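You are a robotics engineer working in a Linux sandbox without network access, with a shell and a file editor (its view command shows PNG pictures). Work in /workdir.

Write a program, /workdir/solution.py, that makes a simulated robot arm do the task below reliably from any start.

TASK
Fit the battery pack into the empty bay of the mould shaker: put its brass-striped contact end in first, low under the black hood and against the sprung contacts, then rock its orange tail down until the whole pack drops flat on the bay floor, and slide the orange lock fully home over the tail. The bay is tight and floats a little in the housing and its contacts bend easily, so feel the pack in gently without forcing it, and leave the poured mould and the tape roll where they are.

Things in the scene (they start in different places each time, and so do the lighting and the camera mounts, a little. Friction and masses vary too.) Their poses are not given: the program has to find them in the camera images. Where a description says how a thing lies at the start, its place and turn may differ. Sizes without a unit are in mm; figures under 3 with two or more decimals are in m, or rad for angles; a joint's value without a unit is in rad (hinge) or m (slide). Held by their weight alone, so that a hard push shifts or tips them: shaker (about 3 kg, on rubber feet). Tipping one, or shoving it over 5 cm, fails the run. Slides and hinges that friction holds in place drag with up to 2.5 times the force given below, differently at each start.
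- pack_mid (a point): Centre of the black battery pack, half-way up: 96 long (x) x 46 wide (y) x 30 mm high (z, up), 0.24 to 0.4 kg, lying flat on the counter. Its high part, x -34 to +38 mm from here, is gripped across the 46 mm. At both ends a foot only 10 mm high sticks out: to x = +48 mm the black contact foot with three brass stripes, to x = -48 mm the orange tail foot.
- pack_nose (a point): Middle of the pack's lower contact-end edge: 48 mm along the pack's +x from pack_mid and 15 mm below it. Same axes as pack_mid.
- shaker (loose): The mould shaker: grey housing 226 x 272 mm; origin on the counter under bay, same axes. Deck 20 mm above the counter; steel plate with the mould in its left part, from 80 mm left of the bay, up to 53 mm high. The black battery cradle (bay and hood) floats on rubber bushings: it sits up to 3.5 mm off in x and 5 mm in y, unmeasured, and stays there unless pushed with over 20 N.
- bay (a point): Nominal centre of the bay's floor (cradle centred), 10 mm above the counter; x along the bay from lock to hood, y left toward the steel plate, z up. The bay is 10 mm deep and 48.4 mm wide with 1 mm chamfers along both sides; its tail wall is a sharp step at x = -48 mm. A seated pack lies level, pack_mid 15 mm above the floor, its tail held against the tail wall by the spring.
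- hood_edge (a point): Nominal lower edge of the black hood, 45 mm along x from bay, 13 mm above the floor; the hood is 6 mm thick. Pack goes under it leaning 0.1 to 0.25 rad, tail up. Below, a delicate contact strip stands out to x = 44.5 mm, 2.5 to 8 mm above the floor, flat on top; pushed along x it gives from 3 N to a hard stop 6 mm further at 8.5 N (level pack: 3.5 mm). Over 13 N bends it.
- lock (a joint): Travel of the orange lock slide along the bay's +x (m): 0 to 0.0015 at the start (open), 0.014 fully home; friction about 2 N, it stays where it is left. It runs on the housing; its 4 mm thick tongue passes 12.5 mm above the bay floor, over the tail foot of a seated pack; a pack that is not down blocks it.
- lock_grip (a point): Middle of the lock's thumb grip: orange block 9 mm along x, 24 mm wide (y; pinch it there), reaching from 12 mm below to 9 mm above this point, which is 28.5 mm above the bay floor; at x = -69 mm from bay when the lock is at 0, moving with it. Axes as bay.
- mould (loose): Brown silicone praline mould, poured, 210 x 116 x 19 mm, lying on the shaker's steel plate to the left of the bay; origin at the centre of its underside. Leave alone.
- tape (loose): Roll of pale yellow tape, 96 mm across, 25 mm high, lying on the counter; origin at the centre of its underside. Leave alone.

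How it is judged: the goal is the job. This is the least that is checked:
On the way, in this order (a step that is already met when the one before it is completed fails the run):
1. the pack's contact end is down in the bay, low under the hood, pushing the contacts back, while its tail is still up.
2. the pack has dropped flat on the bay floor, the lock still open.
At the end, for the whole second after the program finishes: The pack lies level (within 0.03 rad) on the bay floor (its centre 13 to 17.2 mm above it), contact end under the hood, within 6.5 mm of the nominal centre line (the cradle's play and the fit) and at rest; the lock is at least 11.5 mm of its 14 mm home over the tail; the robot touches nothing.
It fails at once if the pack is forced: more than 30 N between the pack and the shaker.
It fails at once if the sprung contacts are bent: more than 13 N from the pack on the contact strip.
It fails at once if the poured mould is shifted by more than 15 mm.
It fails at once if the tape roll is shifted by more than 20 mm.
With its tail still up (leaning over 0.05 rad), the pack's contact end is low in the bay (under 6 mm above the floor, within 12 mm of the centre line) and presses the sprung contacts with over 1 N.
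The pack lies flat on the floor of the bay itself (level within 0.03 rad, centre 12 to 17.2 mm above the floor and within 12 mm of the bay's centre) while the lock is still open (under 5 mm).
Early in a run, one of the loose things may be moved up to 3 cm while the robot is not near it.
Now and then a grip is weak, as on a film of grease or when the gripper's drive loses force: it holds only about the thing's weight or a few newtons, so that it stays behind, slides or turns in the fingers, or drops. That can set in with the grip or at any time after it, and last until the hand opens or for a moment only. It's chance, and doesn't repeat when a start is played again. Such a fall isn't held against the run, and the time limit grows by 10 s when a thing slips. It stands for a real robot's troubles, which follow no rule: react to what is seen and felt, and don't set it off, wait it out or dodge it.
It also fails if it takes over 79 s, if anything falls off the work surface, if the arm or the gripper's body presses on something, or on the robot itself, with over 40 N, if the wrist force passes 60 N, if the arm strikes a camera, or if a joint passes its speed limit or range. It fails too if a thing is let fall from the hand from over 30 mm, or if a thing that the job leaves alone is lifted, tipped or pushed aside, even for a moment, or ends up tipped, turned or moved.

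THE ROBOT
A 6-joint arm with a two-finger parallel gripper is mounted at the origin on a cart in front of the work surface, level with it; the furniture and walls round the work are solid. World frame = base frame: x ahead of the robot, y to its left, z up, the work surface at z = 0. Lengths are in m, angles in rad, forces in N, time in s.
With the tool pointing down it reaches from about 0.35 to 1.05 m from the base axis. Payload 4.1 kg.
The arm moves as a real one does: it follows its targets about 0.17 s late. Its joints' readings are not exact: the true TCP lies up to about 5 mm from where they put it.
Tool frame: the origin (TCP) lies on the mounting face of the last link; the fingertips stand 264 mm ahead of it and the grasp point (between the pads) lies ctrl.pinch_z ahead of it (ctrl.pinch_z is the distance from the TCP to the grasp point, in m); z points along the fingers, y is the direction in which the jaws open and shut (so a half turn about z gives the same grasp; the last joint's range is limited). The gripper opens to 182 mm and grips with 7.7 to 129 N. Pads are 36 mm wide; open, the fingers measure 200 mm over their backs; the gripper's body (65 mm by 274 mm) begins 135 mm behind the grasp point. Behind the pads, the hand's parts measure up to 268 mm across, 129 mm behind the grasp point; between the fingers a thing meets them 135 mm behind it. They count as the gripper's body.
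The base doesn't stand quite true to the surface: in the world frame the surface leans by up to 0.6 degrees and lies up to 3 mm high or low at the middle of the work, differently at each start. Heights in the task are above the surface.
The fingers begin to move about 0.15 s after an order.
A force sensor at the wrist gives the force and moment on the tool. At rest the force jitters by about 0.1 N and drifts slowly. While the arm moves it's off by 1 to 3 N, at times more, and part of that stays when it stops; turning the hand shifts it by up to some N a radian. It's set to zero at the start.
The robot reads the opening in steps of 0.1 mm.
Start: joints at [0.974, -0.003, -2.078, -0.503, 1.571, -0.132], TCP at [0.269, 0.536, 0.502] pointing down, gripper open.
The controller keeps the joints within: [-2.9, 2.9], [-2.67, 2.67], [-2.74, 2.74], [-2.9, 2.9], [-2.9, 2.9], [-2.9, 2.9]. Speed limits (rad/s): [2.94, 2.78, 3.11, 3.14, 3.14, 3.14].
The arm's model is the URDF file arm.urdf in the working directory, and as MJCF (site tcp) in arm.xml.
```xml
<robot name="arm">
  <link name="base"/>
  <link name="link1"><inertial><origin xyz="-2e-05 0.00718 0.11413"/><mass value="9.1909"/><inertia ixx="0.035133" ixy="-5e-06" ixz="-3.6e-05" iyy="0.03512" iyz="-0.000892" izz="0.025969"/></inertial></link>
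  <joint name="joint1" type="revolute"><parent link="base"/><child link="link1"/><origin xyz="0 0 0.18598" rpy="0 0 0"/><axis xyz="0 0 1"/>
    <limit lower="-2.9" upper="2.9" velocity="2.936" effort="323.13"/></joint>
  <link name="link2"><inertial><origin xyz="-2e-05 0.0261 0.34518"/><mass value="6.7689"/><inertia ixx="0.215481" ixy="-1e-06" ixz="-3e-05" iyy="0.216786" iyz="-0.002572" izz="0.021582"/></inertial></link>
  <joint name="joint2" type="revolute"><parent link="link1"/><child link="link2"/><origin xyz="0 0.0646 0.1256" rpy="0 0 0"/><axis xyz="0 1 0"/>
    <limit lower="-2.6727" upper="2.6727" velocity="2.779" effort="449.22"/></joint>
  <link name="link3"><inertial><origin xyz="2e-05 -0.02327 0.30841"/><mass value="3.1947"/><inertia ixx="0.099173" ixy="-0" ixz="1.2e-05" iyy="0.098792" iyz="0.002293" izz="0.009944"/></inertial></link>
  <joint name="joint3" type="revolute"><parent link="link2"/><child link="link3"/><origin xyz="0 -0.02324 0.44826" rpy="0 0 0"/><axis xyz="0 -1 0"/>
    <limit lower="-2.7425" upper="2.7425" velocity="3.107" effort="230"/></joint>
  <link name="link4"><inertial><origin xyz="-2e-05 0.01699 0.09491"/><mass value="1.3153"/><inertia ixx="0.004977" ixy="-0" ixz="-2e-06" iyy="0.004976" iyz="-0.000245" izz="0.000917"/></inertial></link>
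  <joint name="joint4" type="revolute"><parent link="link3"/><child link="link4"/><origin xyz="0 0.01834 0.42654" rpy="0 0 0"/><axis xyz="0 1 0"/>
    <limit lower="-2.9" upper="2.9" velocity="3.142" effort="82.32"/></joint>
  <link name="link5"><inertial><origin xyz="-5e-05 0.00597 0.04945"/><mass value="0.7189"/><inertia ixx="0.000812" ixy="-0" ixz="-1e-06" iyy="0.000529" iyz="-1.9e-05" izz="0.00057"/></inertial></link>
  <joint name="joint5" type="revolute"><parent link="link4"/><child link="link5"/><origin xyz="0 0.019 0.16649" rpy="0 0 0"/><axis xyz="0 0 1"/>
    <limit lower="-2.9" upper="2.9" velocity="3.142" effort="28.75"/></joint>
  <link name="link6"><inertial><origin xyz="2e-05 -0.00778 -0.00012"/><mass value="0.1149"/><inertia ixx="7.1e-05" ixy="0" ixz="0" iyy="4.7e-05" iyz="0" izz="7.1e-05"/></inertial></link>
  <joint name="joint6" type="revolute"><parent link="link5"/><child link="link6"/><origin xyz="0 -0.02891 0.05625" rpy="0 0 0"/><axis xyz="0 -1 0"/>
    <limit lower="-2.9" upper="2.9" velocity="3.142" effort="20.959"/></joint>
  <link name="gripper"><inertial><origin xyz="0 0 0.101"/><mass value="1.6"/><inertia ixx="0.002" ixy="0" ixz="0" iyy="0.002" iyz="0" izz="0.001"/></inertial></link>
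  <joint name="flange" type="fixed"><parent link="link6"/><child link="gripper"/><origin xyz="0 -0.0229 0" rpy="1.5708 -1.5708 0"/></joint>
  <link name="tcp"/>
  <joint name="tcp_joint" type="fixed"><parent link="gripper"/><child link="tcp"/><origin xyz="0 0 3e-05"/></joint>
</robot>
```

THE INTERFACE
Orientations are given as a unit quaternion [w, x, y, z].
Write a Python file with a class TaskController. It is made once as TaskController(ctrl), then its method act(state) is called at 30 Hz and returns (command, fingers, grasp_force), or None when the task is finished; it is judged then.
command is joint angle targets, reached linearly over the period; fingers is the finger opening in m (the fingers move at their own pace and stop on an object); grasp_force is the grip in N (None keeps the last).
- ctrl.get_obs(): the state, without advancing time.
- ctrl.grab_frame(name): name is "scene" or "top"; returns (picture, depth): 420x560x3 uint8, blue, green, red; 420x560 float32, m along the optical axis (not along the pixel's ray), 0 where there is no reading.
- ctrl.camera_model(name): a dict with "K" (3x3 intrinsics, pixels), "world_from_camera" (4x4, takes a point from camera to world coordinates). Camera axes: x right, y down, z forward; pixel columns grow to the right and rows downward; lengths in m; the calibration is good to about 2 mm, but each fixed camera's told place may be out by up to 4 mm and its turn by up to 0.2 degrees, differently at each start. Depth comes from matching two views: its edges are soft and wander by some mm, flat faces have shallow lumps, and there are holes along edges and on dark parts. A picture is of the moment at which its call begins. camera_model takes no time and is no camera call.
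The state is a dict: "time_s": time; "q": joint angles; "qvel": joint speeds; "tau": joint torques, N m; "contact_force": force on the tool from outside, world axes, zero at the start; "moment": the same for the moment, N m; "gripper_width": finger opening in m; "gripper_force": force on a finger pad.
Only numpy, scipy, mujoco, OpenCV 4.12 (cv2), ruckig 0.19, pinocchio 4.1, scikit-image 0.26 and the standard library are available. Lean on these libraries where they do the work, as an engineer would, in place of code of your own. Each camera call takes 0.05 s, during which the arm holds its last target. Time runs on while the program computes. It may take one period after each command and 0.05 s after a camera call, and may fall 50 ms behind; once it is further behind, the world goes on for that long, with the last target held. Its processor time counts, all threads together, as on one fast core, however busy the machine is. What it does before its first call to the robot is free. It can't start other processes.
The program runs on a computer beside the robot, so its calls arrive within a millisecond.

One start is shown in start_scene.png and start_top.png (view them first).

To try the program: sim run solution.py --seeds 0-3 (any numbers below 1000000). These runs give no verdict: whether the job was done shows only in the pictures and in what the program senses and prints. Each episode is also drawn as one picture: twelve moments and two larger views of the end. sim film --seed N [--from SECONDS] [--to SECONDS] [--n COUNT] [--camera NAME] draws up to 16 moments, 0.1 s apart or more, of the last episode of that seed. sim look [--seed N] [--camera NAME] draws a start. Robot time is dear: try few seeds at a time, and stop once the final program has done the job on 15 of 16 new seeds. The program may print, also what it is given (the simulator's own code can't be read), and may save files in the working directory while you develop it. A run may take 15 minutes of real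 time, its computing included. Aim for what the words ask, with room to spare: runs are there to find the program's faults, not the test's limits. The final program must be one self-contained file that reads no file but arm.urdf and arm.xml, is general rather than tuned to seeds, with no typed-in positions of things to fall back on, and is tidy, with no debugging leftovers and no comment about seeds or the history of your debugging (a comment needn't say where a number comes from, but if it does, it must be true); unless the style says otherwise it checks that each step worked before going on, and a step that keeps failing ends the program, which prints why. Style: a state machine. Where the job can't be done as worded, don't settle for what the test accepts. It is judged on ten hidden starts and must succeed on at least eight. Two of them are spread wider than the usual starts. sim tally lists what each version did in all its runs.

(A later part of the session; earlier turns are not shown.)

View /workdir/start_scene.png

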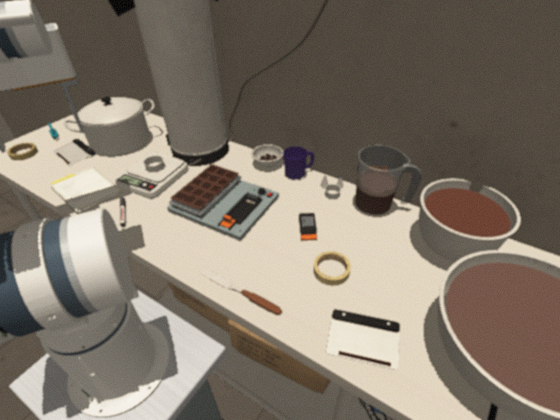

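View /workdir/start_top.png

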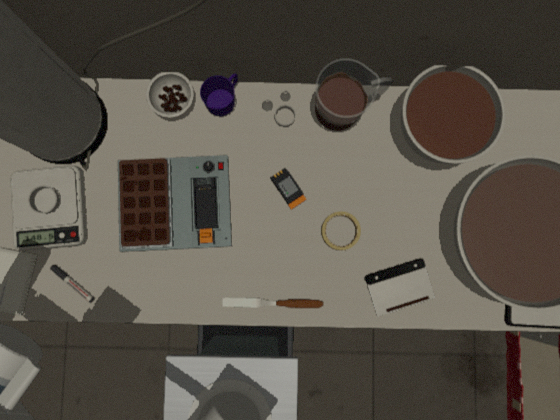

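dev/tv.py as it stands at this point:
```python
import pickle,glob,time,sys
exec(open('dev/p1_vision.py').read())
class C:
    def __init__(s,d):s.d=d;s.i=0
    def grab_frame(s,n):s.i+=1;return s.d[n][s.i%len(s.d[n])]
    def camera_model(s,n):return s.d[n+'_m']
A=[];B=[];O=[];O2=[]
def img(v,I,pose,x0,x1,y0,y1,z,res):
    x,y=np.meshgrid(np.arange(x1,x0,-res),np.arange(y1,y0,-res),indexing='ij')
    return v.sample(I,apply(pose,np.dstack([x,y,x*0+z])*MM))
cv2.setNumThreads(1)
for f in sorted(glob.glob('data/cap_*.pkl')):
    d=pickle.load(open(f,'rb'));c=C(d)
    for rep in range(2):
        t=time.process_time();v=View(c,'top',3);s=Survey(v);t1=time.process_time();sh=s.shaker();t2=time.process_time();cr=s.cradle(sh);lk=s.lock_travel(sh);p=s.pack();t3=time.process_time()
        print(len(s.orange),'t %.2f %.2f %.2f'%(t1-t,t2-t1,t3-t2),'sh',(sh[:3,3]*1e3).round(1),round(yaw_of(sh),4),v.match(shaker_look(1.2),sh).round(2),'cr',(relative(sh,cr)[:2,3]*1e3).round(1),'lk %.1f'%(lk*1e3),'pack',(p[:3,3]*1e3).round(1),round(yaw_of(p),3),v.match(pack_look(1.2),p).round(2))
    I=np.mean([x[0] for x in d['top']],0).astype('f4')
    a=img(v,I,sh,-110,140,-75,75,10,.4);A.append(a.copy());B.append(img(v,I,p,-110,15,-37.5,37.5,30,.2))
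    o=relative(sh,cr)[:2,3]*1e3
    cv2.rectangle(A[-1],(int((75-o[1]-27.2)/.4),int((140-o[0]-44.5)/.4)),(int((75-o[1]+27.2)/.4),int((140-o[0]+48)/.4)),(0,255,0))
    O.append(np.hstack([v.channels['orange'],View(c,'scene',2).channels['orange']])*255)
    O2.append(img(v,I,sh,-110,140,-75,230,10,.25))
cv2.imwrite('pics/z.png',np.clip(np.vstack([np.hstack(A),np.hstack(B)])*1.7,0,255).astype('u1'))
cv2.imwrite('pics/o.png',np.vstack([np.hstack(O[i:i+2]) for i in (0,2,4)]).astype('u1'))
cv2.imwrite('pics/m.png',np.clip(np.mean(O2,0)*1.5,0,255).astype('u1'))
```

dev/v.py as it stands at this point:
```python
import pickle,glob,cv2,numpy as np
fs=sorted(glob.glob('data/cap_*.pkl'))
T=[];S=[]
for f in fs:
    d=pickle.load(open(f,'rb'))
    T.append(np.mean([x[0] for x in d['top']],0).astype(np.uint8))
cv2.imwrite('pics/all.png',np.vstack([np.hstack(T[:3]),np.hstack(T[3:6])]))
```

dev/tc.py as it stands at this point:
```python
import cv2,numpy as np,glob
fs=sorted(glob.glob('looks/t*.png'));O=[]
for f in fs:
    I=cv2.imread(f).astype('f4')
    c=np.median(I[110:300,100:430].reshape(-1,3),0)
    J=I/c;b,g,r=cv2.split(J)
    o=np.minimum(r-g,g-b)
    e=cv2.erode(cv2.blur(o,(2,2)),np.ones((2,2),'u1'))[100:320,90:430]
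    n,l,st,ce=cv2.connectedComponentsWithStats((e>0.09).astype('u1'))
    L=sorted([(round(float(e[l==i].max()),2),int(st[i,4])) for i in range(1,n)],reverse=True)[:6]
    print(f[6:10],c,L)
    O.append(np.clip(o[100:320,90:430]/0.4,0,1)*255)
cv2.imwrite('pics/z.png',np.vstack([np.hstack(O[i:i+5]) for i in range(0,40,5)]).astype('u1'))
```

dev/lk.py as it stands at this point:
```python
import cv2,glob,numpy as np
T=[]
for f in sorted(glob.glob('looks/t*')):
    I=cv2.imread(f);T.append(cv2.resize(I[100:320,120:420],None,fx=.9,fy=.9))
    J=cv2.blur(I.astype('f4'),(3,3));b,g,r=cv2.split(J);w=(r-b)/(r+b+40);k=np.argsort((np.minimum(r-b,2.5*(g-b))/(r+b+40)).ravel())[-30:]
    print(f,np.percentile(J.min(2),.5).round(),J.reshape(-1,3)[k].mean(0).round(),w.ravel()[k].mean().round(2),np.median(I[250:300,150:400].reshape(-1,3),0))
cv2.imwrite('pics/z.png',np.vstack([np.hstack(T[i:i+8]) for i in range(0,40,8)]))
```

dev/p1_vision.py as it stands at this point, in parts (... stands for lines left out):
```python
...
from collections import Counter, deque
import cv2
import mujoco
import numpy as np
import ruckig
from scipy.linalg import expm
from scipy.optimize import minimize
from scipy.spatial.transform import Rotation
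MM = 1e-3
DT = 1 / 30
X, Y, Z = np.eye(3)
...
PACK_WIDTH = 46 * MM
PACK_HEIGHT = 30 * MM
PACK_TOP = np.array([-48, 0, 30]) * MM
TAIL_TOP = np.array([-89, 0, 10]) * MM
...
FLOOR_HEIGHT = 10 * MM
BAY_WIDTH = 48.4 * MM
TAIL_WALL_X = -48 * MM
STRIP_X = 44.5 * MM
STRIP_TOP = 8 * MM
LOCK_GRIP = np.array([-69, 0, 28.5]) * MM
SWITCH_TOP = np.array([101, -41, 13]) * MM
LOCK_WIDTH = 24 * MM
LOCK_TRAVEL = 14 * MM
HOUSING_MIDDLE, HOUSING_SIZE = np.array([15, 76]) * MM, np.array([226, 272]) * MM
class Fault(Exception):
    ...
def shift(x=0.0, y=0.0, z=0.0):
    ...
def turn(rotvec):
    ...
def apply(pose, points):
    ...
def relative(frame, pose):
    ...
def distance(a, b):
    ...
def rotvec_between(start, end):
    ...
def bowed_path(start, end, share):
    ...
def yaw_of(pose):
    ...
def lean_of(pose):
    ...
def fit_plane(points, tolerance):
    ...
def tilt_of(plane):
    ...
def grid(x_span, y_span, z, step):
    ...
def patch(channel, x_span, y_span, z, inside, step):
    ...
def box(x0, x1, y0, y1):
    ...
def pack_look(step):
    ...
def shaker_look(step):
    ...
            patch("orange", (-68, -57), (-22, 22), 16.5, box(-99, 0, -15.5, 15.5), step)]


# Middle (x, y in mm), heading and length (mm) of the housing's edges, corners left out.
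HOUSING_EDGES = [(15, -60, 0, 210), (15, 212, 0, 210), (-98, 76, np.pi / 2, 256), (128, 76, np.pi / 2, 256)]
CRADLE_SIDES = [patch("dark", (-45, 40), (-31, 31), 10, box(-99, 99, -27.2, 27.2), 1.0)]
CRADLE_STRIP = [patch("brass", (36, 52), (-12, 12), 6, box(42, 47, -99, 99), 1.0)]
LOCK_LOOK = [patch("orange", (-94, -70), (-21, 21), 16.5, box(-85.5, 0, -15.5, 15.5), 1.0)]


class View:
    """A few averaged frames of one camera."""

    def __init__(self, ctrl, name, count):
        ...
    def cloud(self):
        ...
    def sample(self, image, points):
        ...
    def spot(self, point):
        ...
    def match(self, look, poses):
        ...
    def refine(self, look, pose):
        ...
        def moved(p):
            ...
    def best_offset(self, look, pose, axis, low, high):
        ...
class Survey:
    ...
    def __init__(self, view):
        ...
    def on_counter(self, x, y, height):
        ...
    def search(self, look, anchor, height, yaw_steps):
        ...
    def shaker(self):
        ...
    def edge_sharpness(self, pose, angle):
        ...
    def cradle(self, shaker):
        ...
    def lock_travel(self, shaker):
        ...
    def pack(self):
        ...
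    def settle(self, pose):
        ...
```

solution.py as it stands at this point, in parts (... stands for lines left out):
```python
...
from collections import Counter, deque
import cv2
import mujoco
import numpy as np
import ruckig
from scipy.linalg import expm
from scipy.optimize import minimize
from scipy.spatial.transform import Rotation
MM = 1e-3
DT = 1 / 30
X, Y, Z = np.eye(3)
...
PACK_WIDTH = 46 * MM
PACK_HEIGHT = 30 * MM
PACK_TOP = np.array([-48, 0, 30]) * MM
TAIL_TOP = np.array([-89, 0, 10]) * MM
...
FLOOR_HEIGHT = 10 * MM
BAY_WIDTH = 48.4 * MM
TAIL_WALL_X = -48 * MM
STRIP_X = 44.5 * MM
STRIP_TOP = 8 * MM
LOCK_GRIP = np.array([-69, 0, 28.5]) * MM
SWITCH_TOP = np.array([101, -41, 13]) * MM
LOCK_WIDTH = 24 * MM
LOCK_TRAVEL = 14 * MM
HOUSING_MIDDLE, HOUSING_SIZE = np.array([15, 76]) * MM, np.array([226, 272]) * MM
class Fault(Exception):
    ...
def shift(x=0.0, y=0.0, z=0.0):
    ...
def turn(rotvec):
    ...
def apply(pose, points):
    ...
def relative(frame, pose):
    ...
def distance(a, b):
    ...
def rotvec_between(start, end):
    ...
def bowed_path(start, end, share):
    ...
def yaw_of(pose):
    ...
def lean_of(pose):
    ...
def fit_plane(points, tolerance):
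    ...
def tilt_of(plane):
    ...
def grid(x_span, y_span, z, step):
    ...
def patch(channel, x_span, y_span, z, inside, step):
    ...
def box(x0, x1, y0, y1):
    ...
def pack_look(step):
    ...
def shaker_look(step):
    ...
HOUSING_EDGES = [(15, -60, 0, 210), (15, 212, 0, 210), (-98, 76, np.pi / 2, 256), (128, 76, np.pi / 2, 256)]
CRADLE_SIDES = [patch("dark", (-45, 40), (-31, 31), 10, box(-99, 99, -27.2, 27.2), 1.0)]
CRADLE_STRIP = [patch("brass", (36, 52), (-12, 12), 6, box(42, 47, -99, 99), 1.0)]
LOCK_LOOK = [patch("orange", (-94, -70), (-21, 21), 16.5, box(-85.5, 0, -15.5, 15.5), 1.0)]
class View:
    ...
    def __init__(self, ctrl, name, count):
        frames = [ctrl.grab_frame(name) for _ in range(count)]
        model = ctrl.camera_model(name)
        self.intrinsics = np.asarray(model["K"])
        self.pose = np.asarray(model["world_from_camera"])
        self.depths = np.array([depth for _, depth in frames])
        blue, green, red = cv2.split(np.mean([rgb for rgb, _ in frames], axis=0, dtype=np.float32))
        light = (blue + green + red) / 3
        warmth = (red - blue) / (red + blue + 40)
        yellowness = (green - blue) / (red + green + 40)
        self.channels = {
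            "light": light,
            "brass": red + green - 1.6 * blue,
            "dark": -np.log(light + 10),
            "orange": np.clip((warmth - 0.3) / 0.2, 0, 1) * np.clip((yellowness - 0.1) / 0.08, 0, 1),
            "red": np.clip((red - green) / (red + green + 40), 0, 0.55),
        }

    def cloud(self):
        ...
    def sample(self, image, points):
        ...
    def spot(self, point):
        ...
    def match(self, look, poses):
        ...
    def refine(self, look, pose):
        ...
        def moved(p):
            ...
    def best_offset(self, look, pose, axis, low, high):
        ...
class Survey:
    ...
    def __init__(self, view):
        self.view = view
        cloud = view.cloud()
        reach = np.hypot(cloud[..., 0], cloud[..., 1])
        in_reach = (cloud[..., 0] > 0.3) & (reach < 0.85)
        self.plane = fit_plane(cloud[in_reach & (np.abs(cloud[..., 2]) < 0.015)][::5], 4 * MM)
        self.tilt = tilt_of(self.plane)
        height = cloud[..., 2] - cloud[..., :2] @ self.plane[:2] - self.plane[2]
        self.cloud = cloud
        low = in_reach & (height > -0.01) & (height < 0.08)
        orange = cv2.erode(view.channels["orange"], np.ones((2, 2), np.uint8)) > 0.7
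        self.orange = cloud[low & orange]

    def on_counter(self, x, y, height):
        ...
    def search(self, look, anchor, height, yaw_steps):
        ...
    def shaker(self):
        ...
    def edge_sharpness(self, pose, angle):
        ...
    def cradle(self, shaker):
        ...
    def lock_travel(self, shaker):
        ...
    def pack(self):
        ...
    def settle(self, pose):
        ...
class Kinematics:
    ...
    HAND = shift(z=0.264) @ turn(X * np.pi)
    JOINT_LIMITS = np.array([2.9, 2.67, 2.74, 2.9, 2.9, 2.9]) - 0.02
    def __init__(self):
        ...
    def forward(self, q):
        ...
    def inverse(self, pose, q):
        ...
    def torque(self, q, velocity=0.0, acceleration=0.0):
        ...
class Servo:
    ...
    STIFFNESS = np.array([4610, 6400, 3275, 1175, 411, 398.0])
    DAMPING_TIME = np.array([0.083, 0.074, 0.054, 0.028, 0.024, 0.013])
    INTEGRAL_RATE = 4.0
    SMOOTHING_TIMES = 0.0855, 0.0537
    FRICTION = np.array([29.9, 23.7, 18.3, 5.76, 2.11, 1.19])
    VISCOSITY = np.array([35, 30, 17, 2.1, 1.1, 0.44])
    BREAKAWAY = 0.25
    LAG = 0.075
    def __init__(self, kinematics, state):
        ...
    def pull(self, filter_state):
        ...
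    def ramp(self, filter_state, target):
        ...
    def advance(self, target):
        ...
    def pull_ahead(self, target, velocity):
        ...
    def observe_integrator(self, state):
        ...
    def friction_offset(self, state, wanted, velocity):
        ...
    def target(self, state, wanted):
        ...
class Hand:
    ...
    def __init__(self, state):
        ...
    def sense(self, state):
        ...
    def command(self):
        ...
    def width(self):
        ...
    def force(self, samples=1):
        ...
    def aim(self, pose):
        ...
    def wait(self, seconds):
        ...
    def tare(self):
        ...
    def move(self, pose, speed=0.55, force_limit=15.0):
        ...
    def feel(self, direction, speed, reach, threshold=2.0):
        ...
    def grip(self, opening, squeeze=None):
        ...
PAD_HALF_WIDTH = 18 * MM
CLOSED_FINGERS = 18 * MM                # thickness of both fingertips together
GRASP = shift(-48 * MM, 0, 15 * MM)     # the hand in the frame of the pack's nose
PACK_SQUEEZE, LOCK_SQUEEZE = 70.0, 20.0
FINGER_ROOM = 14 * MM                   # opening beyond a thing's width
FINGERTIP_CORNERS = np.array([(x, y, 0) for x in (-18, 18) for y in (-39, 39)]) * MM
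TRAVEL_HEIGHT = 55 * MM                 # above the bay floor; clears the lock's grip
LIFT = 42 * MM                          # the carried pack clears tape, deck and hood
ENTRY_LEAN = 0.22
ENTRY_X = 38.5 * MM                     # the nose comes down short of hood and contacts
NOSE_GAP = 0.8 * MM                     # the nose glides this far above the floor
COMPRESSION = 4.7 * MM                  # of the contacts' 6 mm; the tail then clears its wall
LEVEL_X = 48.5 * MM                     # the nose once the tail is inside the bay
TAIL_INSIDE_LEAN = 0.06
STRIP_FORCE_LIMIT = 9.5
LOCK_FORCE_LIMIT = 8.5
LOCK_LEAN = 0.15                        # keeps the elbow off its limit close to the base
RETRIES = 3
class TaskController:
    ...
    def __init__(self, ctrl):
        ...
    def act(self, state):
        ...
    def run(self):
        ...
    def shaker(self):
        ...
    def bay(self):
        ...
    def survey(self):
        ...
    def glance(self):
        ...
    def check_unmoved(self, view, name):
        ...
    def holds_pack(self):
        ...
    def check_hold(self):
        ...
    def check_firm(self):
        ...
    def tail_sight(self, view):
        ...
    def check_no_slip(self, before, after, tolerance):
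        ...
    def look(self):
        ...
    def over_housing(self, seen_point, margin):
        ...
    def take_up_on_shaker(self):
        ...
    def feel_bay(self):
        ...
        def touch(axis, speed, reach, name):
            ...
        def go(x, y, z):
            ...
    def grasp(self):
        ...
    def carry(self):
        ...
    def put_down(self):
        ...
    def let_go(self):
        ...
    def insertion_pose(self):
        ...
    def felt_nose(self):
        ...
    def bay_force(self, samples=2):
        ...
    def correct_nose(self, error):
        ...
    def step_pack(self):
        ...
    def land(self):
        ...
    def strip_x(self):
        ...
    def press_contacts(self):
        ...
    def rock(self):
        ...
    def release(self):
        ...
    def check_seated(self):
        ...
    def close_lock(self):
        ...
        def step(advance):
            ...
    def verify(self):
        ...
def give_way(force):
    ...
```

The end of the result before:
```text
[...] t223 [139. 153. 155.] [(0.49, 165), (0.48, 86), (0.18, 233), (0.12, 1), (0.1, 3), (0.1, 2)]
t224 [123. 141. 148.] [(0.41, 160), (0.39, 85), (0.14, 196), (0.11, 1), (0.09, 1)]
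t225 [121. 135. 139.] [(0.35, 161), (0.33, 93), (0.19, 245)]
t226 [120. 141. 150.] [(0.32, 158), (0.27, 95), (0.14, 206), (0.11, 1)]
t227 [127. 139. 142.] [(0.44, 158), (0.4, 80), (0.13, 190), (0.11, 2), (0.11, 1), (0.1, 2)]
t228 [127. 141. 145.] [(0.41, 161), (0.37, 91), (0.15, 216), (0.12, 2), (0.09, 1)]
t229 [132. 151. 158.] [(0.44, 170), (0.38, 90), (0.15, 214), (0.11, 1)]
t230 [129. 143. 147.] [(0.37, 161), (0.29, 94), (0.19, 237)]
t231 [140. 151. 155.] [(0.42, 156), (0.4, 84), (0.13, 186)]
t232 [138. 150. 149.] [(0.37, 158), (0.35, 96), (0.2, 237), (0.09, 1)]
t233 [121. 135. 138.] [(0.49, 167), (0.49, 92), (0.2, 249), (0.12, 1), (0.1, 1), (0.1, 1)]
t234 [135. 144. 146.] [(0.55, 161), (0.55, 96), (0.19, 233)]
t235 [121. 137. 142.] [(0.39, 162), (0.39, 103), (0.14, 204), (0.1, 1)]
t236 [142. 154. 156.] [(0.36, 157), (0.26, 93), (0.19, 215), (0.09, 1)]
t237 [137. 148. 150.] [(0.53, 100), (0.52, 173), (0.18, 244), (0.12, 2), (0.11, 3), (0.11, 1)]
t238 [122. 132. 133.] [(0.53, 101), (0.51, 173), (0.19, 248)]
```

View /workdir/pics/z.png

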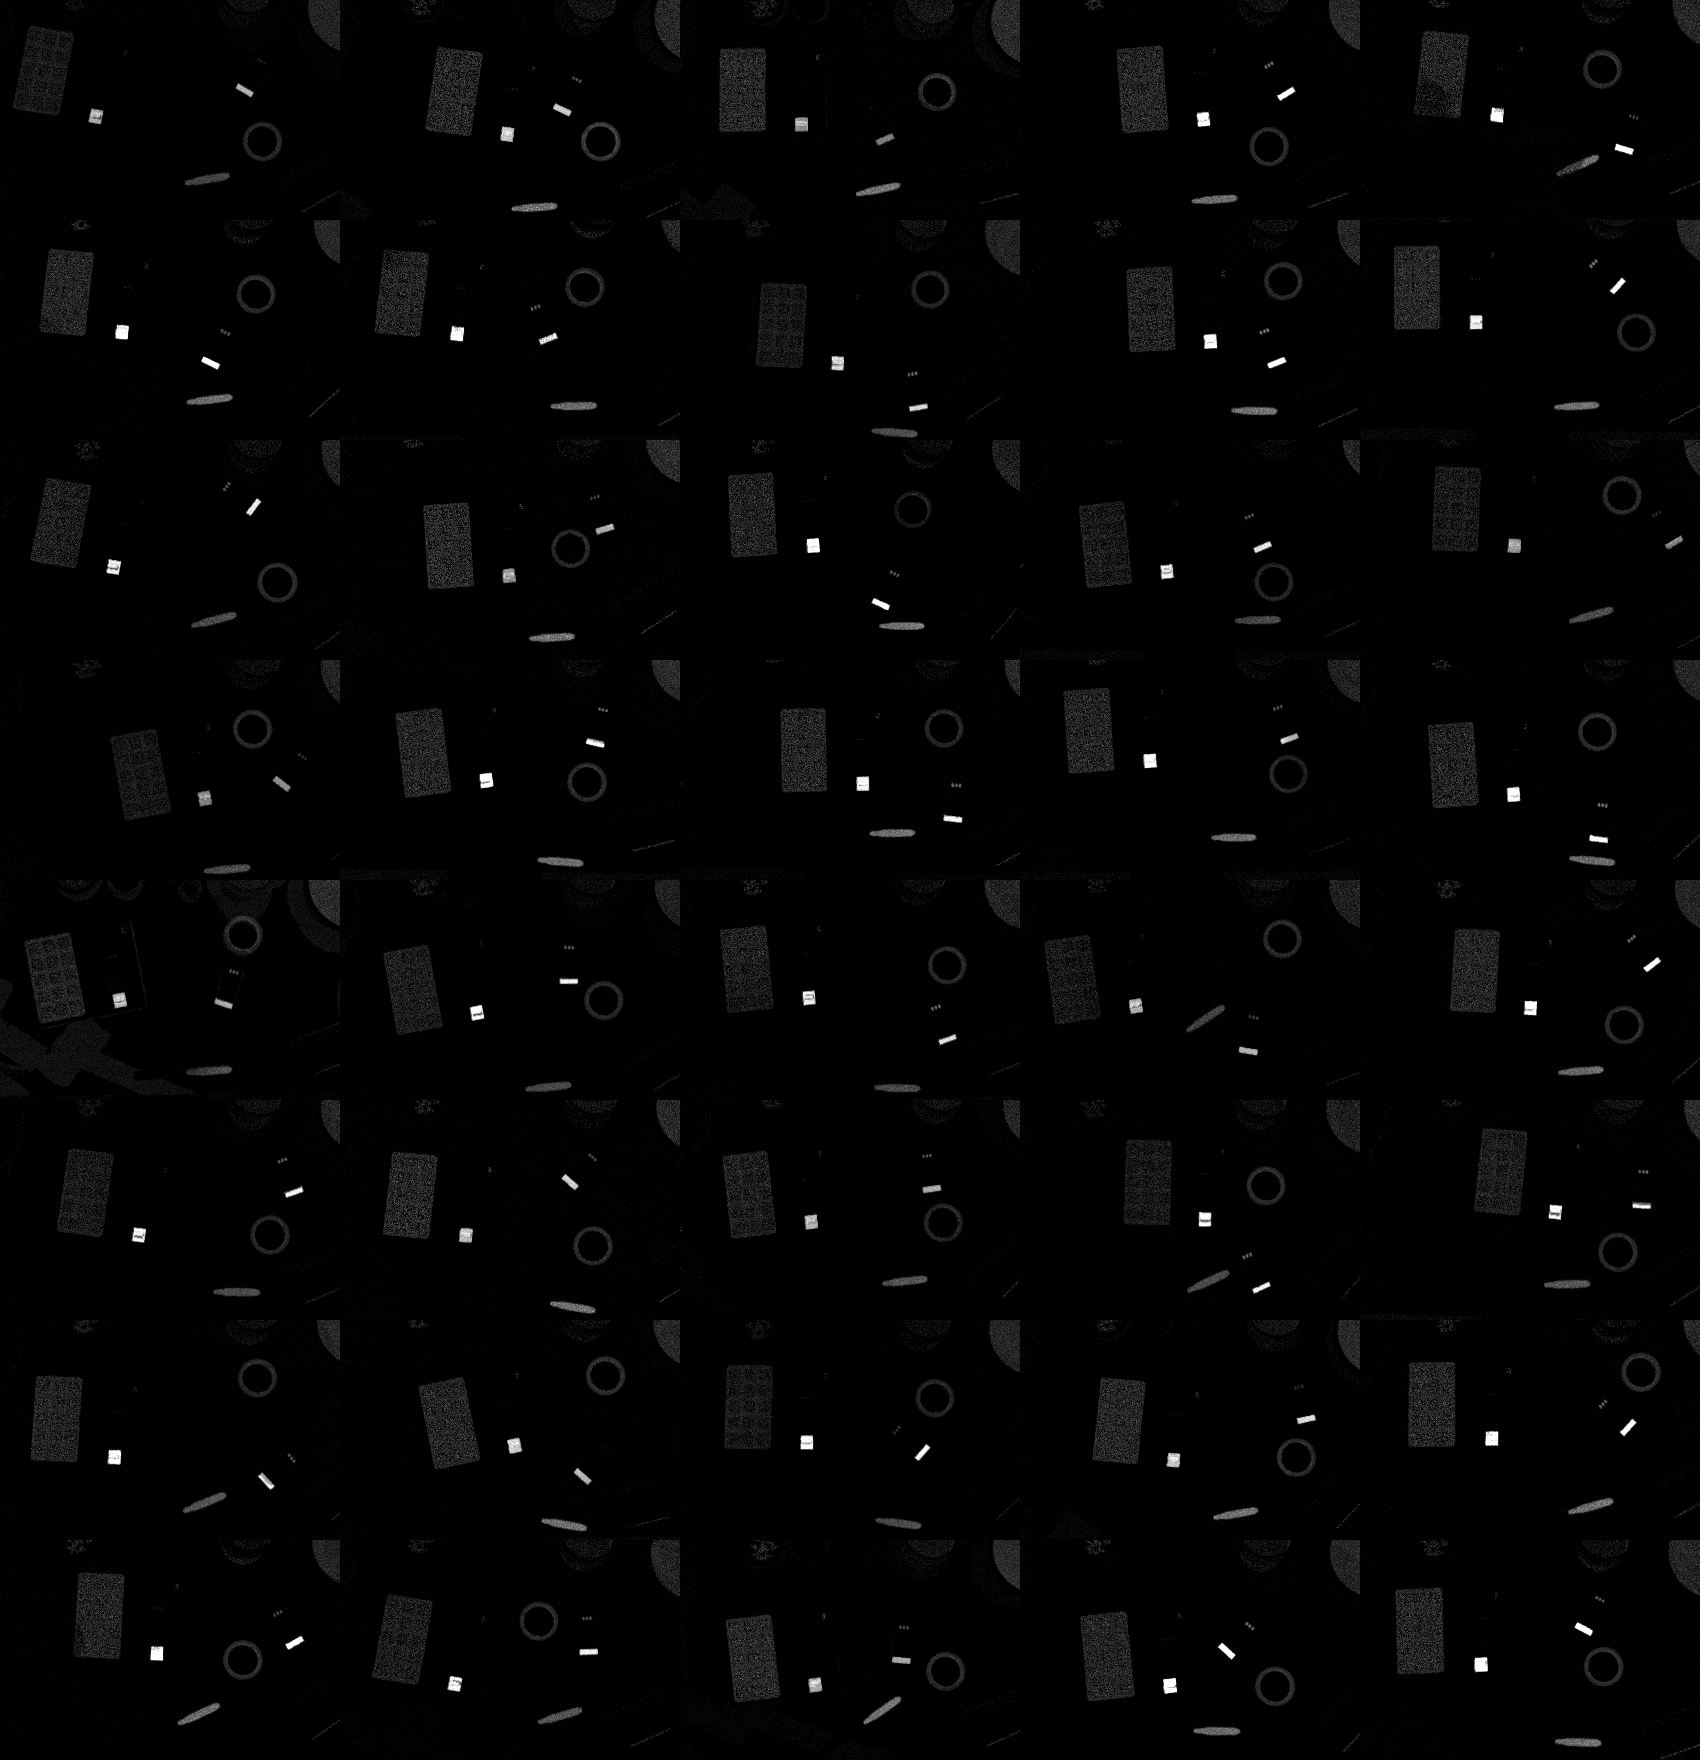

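```bash
cd /workdir && python - <<'E'
exec(open('dev/ed.py').read())
sub('dev/p1_vision.py',[
('''        blue, green, red = cv2.split(np.mean([rgb for rgb, _ in frames], axis=0, dtype=np.float32))
        light = (blue + green + red) / 3
        warmth = (red - blue) / (red + blue + 40)
        yellowness = (green - blue) / (red + green + 40)
''','''        picture = np.mean([bgr for bgr, _ in frames], axis=0, dtype=np.float32)
        blue, green, red = cv2.split(picture)
        light = (blue + green + red) / 3
        # The pale counter fills the middle of the picture. Relative to its colour,
        # differences between channels depend neither on the light's tint nor on glare.
        rows, cols = light.shape
        white = np.median(picture[rows // 3:-rows // 3:4, cols // 4:-cols // 4:4], axis=(0, 1))
        steps = np.diff(picture / white, axis=2)
'''),
('''np.clip((warmth - 0.3) / 0.2, 0, 1) * np.clip((yellowness - 0.1) / 0.08, 0, 1),''','''np.maximum(np.minimum(steps[..., 0], steps[..., 1]), 0),'''),
('''        orange = cv2.erode(view.channels["orange"], np.ones((2, 2), np.uint8)) > 0.7
        self.orange = cloud[low & orange]
''','''        orange = cv2.erode(cv2.blur(view.channels["orange"], (2, 2)), np.ones((2, 2), np.uint8), anchor=(0, 0))
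        candidates = low & (orange > 0.09)
        self.orange = cloud[candidates][np.argsort(-orange[candidates])[:600]]
''')])
s=open('dev/tv.py').read();s=s[:s.index("    I=np.mean")];open('dev/tv2.py','w').write(s)
E
cp solution.py dev/solution_before_glare.py
echo NEW; python dev/tv2.py; echo OLD; sed "s#dev/p1_vision.py#dev/solution_before_glare.py#; s#glob.glob('data/cap_\*.pkl')#[g for g in glob.glob('data/cap_*.pkl') if '378116' not in g]#" dev/tv2.py > /tmp/t.py; python /tmp/t.py
```

```text
NEW
418 t 0.04 0.21 0.18 sh [545.5  93.5   9. ] -0.1634 [0.82 0.92 0.93] cr [ 3.  -1.8] lk -0.6 pack [ 6.242e+02 -3.083e+02 -6.000e-01] -0.53 [0.94 0.93]
416 t 0.04 0.21 0.17 sh [545.6  93.5   9.1] -0.1634 [0.82 0.92 0.93] cr [ 3.  -1.8] lk -0.8 pack [ 624.2 -308.2   -0.7] -0.528 [0.94 0.92]
262 t 0.05 0.17 0.14 sh [545.2  21.3   5.1] -0.0711 [0.86 0.91 0.93] cr [ 2.8 -4.2] lk -0.4 pack [ 582.2 -130.6   -6.3] 0.022 [0.92 0.91]
261 t 0.04 0.17 0.14 sh [545.4  21.4   4.9] -0.0712 [0.85 0.91 0.94] cr [ 2.6 -4.4] lk -0.4 pack [ 582.3 -130.6   -6.4] 0.022 [0.92 0.91]
477 t 0.04 0.26 0.20 sh [524.7  -1.1  13.7] -0.1424 [0.81 0.89 0.93] cr [ 0.2 -3.8] lk 0.2 pack [ 605.6 -158.3    2.5] -0.303 [0.91 0.9 ]
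479 t 0.04 0.26 0.21 sh [524.8  -1.1  13.8] -0.1423 [0.8  0.89 0.93] cr [ 0.2 -3.8] lk 0.0 pack [ 605.6 -158.3    2.7] -0.302 [0.91 0.9 ]
493 t 0.04 0.26 0.20 sh [558.6 -65.4   7.8] 0.047 [0.83 0.88 0.93] cr [ 1.8 -1.8] lk -0.2 pack [ 640.8 -197.5   -1.5] -0.165 [0.92 0.91]
491 t 0.04 0.26 0.20 sh [558.6 -65.4   7.8] 0.0468 [0.83 0.89 0.93] cr [ 1.8 -1.8] lk -0.2 pack [ 640.7 -197.6   -1.5] -0.167 [0.92 0.91]
533 t 0.03 0.20 0.12 sh [491.2  13.9  14.4] -0.1739 [0.85 0.9  0.93] cr [-0.8 -2. ] lk 0.0 pack [ 637.2 -175.5    3.2] -0.149 [0.92 0.9 ]
535 t 0.03 0.16 0.13 sh [491.   13.9  14.5] -0.1739 [0.85 0.91 0.92] cr [-0.8 -1.8] lk 0.0 pack [ 637.1 -175.4    3.3] -0.147 [0.93 0.9 ]
496 t 0.04 0.26 0.20 sh [511.4 -64.2   9.9] -0.1494 [0.88 0.9  0.93] cr [-1.2  1.4] lk 0.4 pack [ 5.039e+02 -2.560e+02  2.000e-01] 0.242 [0.91 0.92]
494 t 0.04 0.26 0.20 sh [511.3 -64.3  10. ] -0.1494 [0.88 0.9  0.93] cr [-1.2  1.4] lk 0.4 pack [ 5.039e+02 -2.559e+02  3.000e-01] 0.242 [0.91 0.92]
511 t 0.04 0.27 0.20 sh [518.1 -46.9   7.1] 0.1844 [0.88 0.91 0.94] cr [-0.8 -1.8] lk -0.4 pack [ 501.1 -367.2   -3.2] -0.228 [0.93 0.92]
512 t 0.04 0.27 0.21 sh [518.2 -46.7   7.1] 0.1843 [0.88 0.9  0.95] cr [-1.  -1.8] lk -0.4 pack [ 501.2 -367.    -3.3] -0.225 [0.93 0.92]
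OLD
193 t 0.04 0.09 0.09 sh [545.4  21.1   5.1] -0.0711 [0.86 0.92 0.96] cr [ 2.4 -4. ] lk 0.4 pack [ 583.1 -130.7   -6.3] 0.02 [0.89 0.89]
192 t 0.03 0.12 0.10 sh [545.3  21.2   4.9] -0.071 [0.86 0.92 0.96] cr [ 2.8 -4.2] lk 0.4 pack [ 583.1 -130.8   -6.4] 0.016 [0.89 0.89]
209 t 0.02 0.08 0.08 sh [524.7  -1.2  13.7] -0.1425 [0.81 0.89 0.94] cr [ 0.2 -3.6] lk 0.6 pack [ 605.9 -158.3    2.5] -0.302 [0.9  0.89]
210 t 0.02 0.09 0.08 sh [524.7  -1.1  13.8] -0.1424 [0.81 0.89 0.94] cr [ 0.2 -3.8] lk 0.4 pack [ 606.1 -158.     2.7] -0.294 [0.9  0.88]
199 t 0.02 0.08 0.08 sh [558.6 -65.5   7.8] 0.0471 [0.83 0.89 0.93] cr [ 1.8 -1.8] lk 0.2 pack [ 641.1 -197.7   -1.5] -0.17 [0.91 0.86]
198 t 0.03 0.09 0.08 sh [558.6 -65.4   7.8] 0.0469 [0.83 0.89 0.93] cr [ 1.8 -1.8] lk 0.2 pack [ 641.1 -197.7   -1.5] -0.169 [0.91 0.87]
217 t 0.03 0.08 0.09 sh [491.1  13.9  14.4] -0.1738 [0.85 0.9  0.94] cr [-0.8 -1.8] lk 0.6 pack [ 637.5 -175.5    3.2] -0.146 [0.91 0.87]
216 t 0.02 0.09 0.08 sh [491.1  13.9  14.5] -0.1738 [0.85 0.9  0.93] cr [-0.8 -1.8] lk 0.6 pack [ 637.4 -175.5    3.3] -0.147 [0.92 0.86]
176 t 0.03 0.08 0.08 sh [511.2 -64.6   9.9] -0.1496 [0.89 0.92 0.92] cr [-1.   1.6] lk 2.0 pack [ 5.044e+02 -2.556e+02  2.000e-01] 0.244 [0.89 0.9 ]
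176 t 0.02 0.08 0.09 sh [511.1 -64.7  10. ] -0.1495 [0.9  0.93 0.92] cr [-1.   1.8] lk 2.2 pack [ 5.044e+02 -2.558e+02  3.000e-01] 0.241 [0.9  0.89]
213 t 0.03 0.09 0.13 sh [518.1 -46.9   7.1] 0.1844 [0.88 0.91 0.94] cr [-0.8 -1.8] lk -0.2 pack [ 501.8 -367.4   -3.2] -0.231 [0.91 0.91]
213 t 0.03 0.15 0.14 sh [518.3 -46.7   7.1] 0.1843 [0.88 0.9  0.95] cr [-1.2 -1.8] lk -0.2 pack [ 501.8 -367.4   -3.3] -0.231 [0.91 0.92]
```

```bash
cd /workdir && sed -i 's/box(-85.5, 0, -15.5, 15.5), 1.0)/box(-86.4, 0, -15.5, 15.5), 1.0)/' dev/p1_vision.py && cat > dev/tl.py <<'E'
import pickle,glob
exec(open('dev/p1_vision.py').read())
d=pickle.load(open('data/cap_400673.pkl','rb'));m=d['top_m']
class C:
    def __init__(s,fr,m):s.fr=list(fr);s.m=m
    def grab_frame(s,n):return s.fr.pop(0)
    def camera_model(s,n):return s.m
K=np.array(m['K']);T=np.array(m['world_from_camera'])
r,c=np.indices((420,560));rays=np.dstack([c,r,r*0+1])@np.linalg.inv(K).T@T[:3,:3].T
D=(-T[2,3]/rays[...,2]).astype('f4')
O=[]
for f in sorted(glob.glob('looks/t*.png')):
    I=cv2.imread(f);v=View(C([(I,D)],m),'top',1);s=Survey(v)
    try:
        sh=s.shaker();cr=s.cradle(sh);p=s.pack()
        print(f[6:10],len(s.orange),v.match(shaker_look(1.2),sh).round(2),v.match(pack_look(1.2),p).round(2),'cr',(relative(sh,cr)[:2,3]*1e3).round(1),'lk %.1f'%(s.lock_travel(sh)*1e3))
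        def img(pose,x0,x1,y0,y1,z,res):
            x,y=np.meshgrid(np.arange(x1,x0,-res),np.arange(y1,y0,-res),indexing='ij')
            return v.sample(I,apply(pose,np.dstack([x,y,x*0+z])*MM))
        a=img(cr,-100,130,-55,55,10,1.);b=img(p,-105,10,-27.5,27.5,30,.5)
        cv2.rectangle(a,(int(55-27.2),int(130-44.5)),(int(55+27.2),130+48),(0,255,0))
        O.append(np.hstack([a,b]))
    except Fault as e:print(f,e);O.append(O[0]*0)
cv2.imwrite('pics/z.png',np.clip(np.vstack([np.hstack(O[i:i+8]) for i in range(0,40,8)])*1.5,0,255).astype('u1'))
for f in sorted(glob.glob('data/fr_*.pkl')):
    try:fr,mm=pickle.load(open(f,'rb'))
    except Exception as e:print(f,'bad');continue
    G={}
    for n,t,x in fr:
        if n=='top':G.setdefault(round(t,1),[]).append(x)
    for t,g in G.items():
        v=View(C(g,mm['top']),'top',len(g));s=Survey(v)
        try:
            sh=s.shaker();p=s.pack();print(f,t,'lk %.1f'%(s.lock_travel(sh)*1e3),(apply(relative(sh,p),PACK_TOP)*1e3).round(1),v.match(shaker_look(1.2),sh).round(2),v.match(pack_look(1.2),p).round(2))
        except Fault as e:print(f,t,e)
E
python dev/tl.py
```

View /workdir/pics/z.png

```text
t100 400 [0.82 0.92 0.92] [0.93 0.92] cr [ 3.4 -1.6] lk 1.4
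t200 302 [0.88 0.91 0.93] [0.92 0.9 ] cr [1.4 3.4] lk 1.4
t201 460 [0.91 0.92 0.96] [0.89 0.89] cr [ 0.2 -0.8] lk 5.4
t202 262 [0.88 0.9  0.92] [0.88 0.91] cr [4.4 2.8] lk 1.6
t203 386 [0.83 0.93 0.89] [0.9  0.91] cr [2.8 1.8] lk 1.8
t204 508 [0.86 0.93 0.93] [0.91 0.92] cr [ 2.  -3.8] lk 2.0
t205 502 [0.83 0.94 0.93] [0.9  0.91] cr [1.8 3.8] lk 0.4
t206 242 [0.86 0.91 0.92] [0.9  0.91] cr [ 2.8 -2.6] lk 5.2
t207 509 [0.87 0.93 0.93] [0.9  0.92] cr [-0.8 -0. ] lk 4.2
t208 494 [0.89 0.9  0.92] [0.88 0.92] cr [-1.2 -0.8] lk 2.8
t209 434 [0.85 0.91 0.94] [0.93 0.93] cr [-2.6 -0.4] lk 0.2
t210 249 [0.86 0.91 0.91] [0.88 0.89] cr [ 4.6 -4.4] lk 2.4
t211 500 [0.87 0.93 0.92] [0.89 0.9 ] cr [4.8 4.2] lk 4.6
t212 423 [0.89 0.91 0.93] [0.89 0.91] cr [1.4 5.2] lk 4.6
t213 420 [0.88 0.92 0.95] [0.91 0.92] cr [4.4 5.4] lk 0.8
t214 238 [0.86 0.9  0.92] [0.93 0.89] cr [2.8 2. ] lk 0.6
t215 270 [0.85 0.9  0.95] [0.94 0.91] cr [4.  2.2] lk -0.6
t216 495 [0.89 0.93 0.96] [0.9  0.92] cr [1.8 4.8] lk 3.0
t217 473 [0.86 0.93 0.95] [0.81 0.9 ] cr [-1.2 -4.4] lk 2.8
t218 284 [0.82 0.93 0.96] [0.93 0.92] cr [ 0.4 -4.2] lk 3.8
t219 354 [0.87 0.92 0.95] [0.92 0.91] cr [-0.8 -0.8] lk 2.0
t220 251 [0.83 0.93 0.93] [0.92 0.91] cr [3.2 3.8] lk 2.6
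t221 240 [0.89 0.92 0.94] [0.88 0.9 ] cr [1.  1.2] lk 2.6
t222 363 [0.84 0.91 0.93] [0.92 0.93] cr [3.  0.2] lk 1.8
t223 481 [0.87 0.93 0.91] [0.89 0.92] cr [ 2. -4.] lk 5.8
t224 433 [0.83 0.92 0.93] [0.94 0.92] cr [1.2 0.4] lk 3.0
t225 256 [0.86 0.91 0.93] [0.9  0.89] cr [4.2 4.2] lk 3.0
t226 462 [0.88 0.92 0.93] [0.89 0.9 ] cr [ 0. -5.] lk 4.2
t227 445 [0.87 0.92 0.92] [0.93 0.9 ] cr [1.8 3.6] lk 1.4
t228 474 [0.83 0.91 0.92] [0.94 0.88] cr [3.6 5.6] lk 1.8
t229 472 [0.86 0.92 0.95] [0.93 0.91] cr [-0.4 -1.8] lk 1.0
t230 258 [0.89 0.91 0.94] [0.91 0.91] cr [-0.8  5.8] lk -0.4
t231 240 [0.88 0.92 0.93] [0.91 0.92] cr [0.8 4.4] lk 3.8
t232 382 [0.86 0.92 0.93] [0.89 0.91] cr [3.2 3. ] lk 4.0
t233 520 [0.81 0.94 0.94] [0.92 0.93] cr [ 0.4 -5. ] lk 1.0
t234 493 [0.82 0.84 0.9 ] [0.9  0.91] cr [1.2 3.6] lk 1.6
t235 471 [0.85 0.92 0.88] [0.92 0.91] cr [ 1.4 -4.8] lk 2.4
t236 465 [0.89 0.93 0.94] [0.9  0.92] cr [ 2.6 -4.4] lk 4.4
t237 523 [0.83 0.93 0.96] [0.93 0.92] cr [ 1.2 -3. ] lk -0.2
t238 285 [0.82 0.9  0.91] [0.93 0.9 ] cr [ 2.6 -3.2] lk 0.2
data/fr_374756.pkl 0.0 lk 1.8 [ -50.1 -437.2   20. ] [0.85 0.92 0.95] [0.91 0.91]
data/fr_374756.pkl 18.2 lk 1.8 [ -64.2 -429.5   20. ] [0.85 0.92 0.95] [0.91 0.91]
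data/fr_374756.pkl 44.6 lk 14.4 [-1.6 -3.1 32.9] [0.86 0.92 0.96] [0.93 0.67]
data/fr_374982.pkl 0.0 lk 0.4 [  35.  -239.1   20. ] [0.78 0.9  0.93] [0.92 0.91]
data/fr_374982.pkl 17.7 lk 0.6 [  22.3 -215.4   20. ] [0.78 0.89 0.92] [0.93 0.91]
data/fr_374982.pkl 42.9 lk 13.8 [ 2.1  1.  31.6] [0.77 0.87 0.88] [0.95 0.61]
data/fr_384761.pkl 0.0 lk 1.0 [  54.9 -136.6   20. ] [0.8  0.89 0.93] [0.91 0.9 ]
data/fr_384761.pkl 18.5 lk 1.0 [  67.9 -124.3   20. ] [0.8  0.89 0.93] [0.91 0.9 ]
data/fr_384761.pkl 34.7 lk 0.2 [-1.7 -3.1 36.8] [0.79 0.88 0.93] [0.91 0.73]
data/fr_384761.pkl 63.5 lk 14.2 [ 0.4 -2.7 31.1] [0.78 0.89 0.93] [0.91 0.66]
data/fr_388963.pkl 0.0 lk 0.8 [  28.9 -125.7   20. ] [0.83 0.89 0.93] [0.92 0.91]
data/fr_388963.pkl 18.2 lk 0.8 [  49.3 -134.8   20. ] [0.83 0.89 0.93] [0.92 0.9 ]
data/fr_388963.pkl 28.0 the pack is not in sight, face up
data/fr_400190.pkl 0.0 lk 1.0 [ -77.7 -309.3   20. ] [0.88 0.91 0.92] [0.92 0.92]
data/fr_400190.pkl 17.7 lk 1.0 [ -68.5 -328.5   20. ] [0.88 0.91 0.92] [0.92 0.92]
data/fr_400190.pkl 21.1 lk 1.0 [ -68.6 -328.5   20. ] [0.88 0.91 0.92] [0.92 0.92]
data/fr_400190.pkl 24.6 lk 1.0 [ -68.5 -328.5   20. ] [0.88 0.91 0.92] [0.92 0.92]
data/fr_400673.pkl 0.0 lk 1.0 [ 128.6 -162.5   20. ] [0.85 0.9  0.92] [0.93 0.9 ]
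data/fr_400673.pkl 18.4 lk 1.0 [ 134.3 -178.8   20. ] [0.85 0.9  0.92] [0.92 0.9 ]
data/fr_400673.pkl 28.4 the pack is not in sight, face up
data/fr_400673.pkl 56.7 lk 14.4 [-0.5 -0.1 30.4] [0.85 0.9  0.94] [0.92 0.7 ]
data/fr_409988.pkl 0.0 lk 0.4 [ -24.4 -173.8   20. ] [0.86 0.92 0.95] [0.93 0.92]
data/fr_409988.pkl 18.1 lk 0.6 [ -28.5 -201.2   20. ] [0.86 0.92 0.95] [0.93 0.92]
data/fr_409988.pkl 43.3 lk 14.4 [ 2.1  0.6 29.4] [0.86 0.92 0.93] [0.94 0.7 ]
data/fr_413968.pkl 0.0 lk 0.6 [-119.3 -292.7   20. ] [0.88 0.9  0.94] [0.93 0.92]
data/fr_413968.pkl 17.7 lk 0.8 [ -98.4 -306.7   20. ] [0.88 0.9  0.94] [0.93 0.92]
data/fr_413968.pkl 28.4 lk 0.6 [-1.4 -2.7 38.2] [0.88 0.9  0.94] [0.93 0.73]
data/fr_413968.pkl 53.2 lk 13.8 [-2.2 -1.9 31.3] [0.89 0.91 0.94] [0.94 0.68]
```

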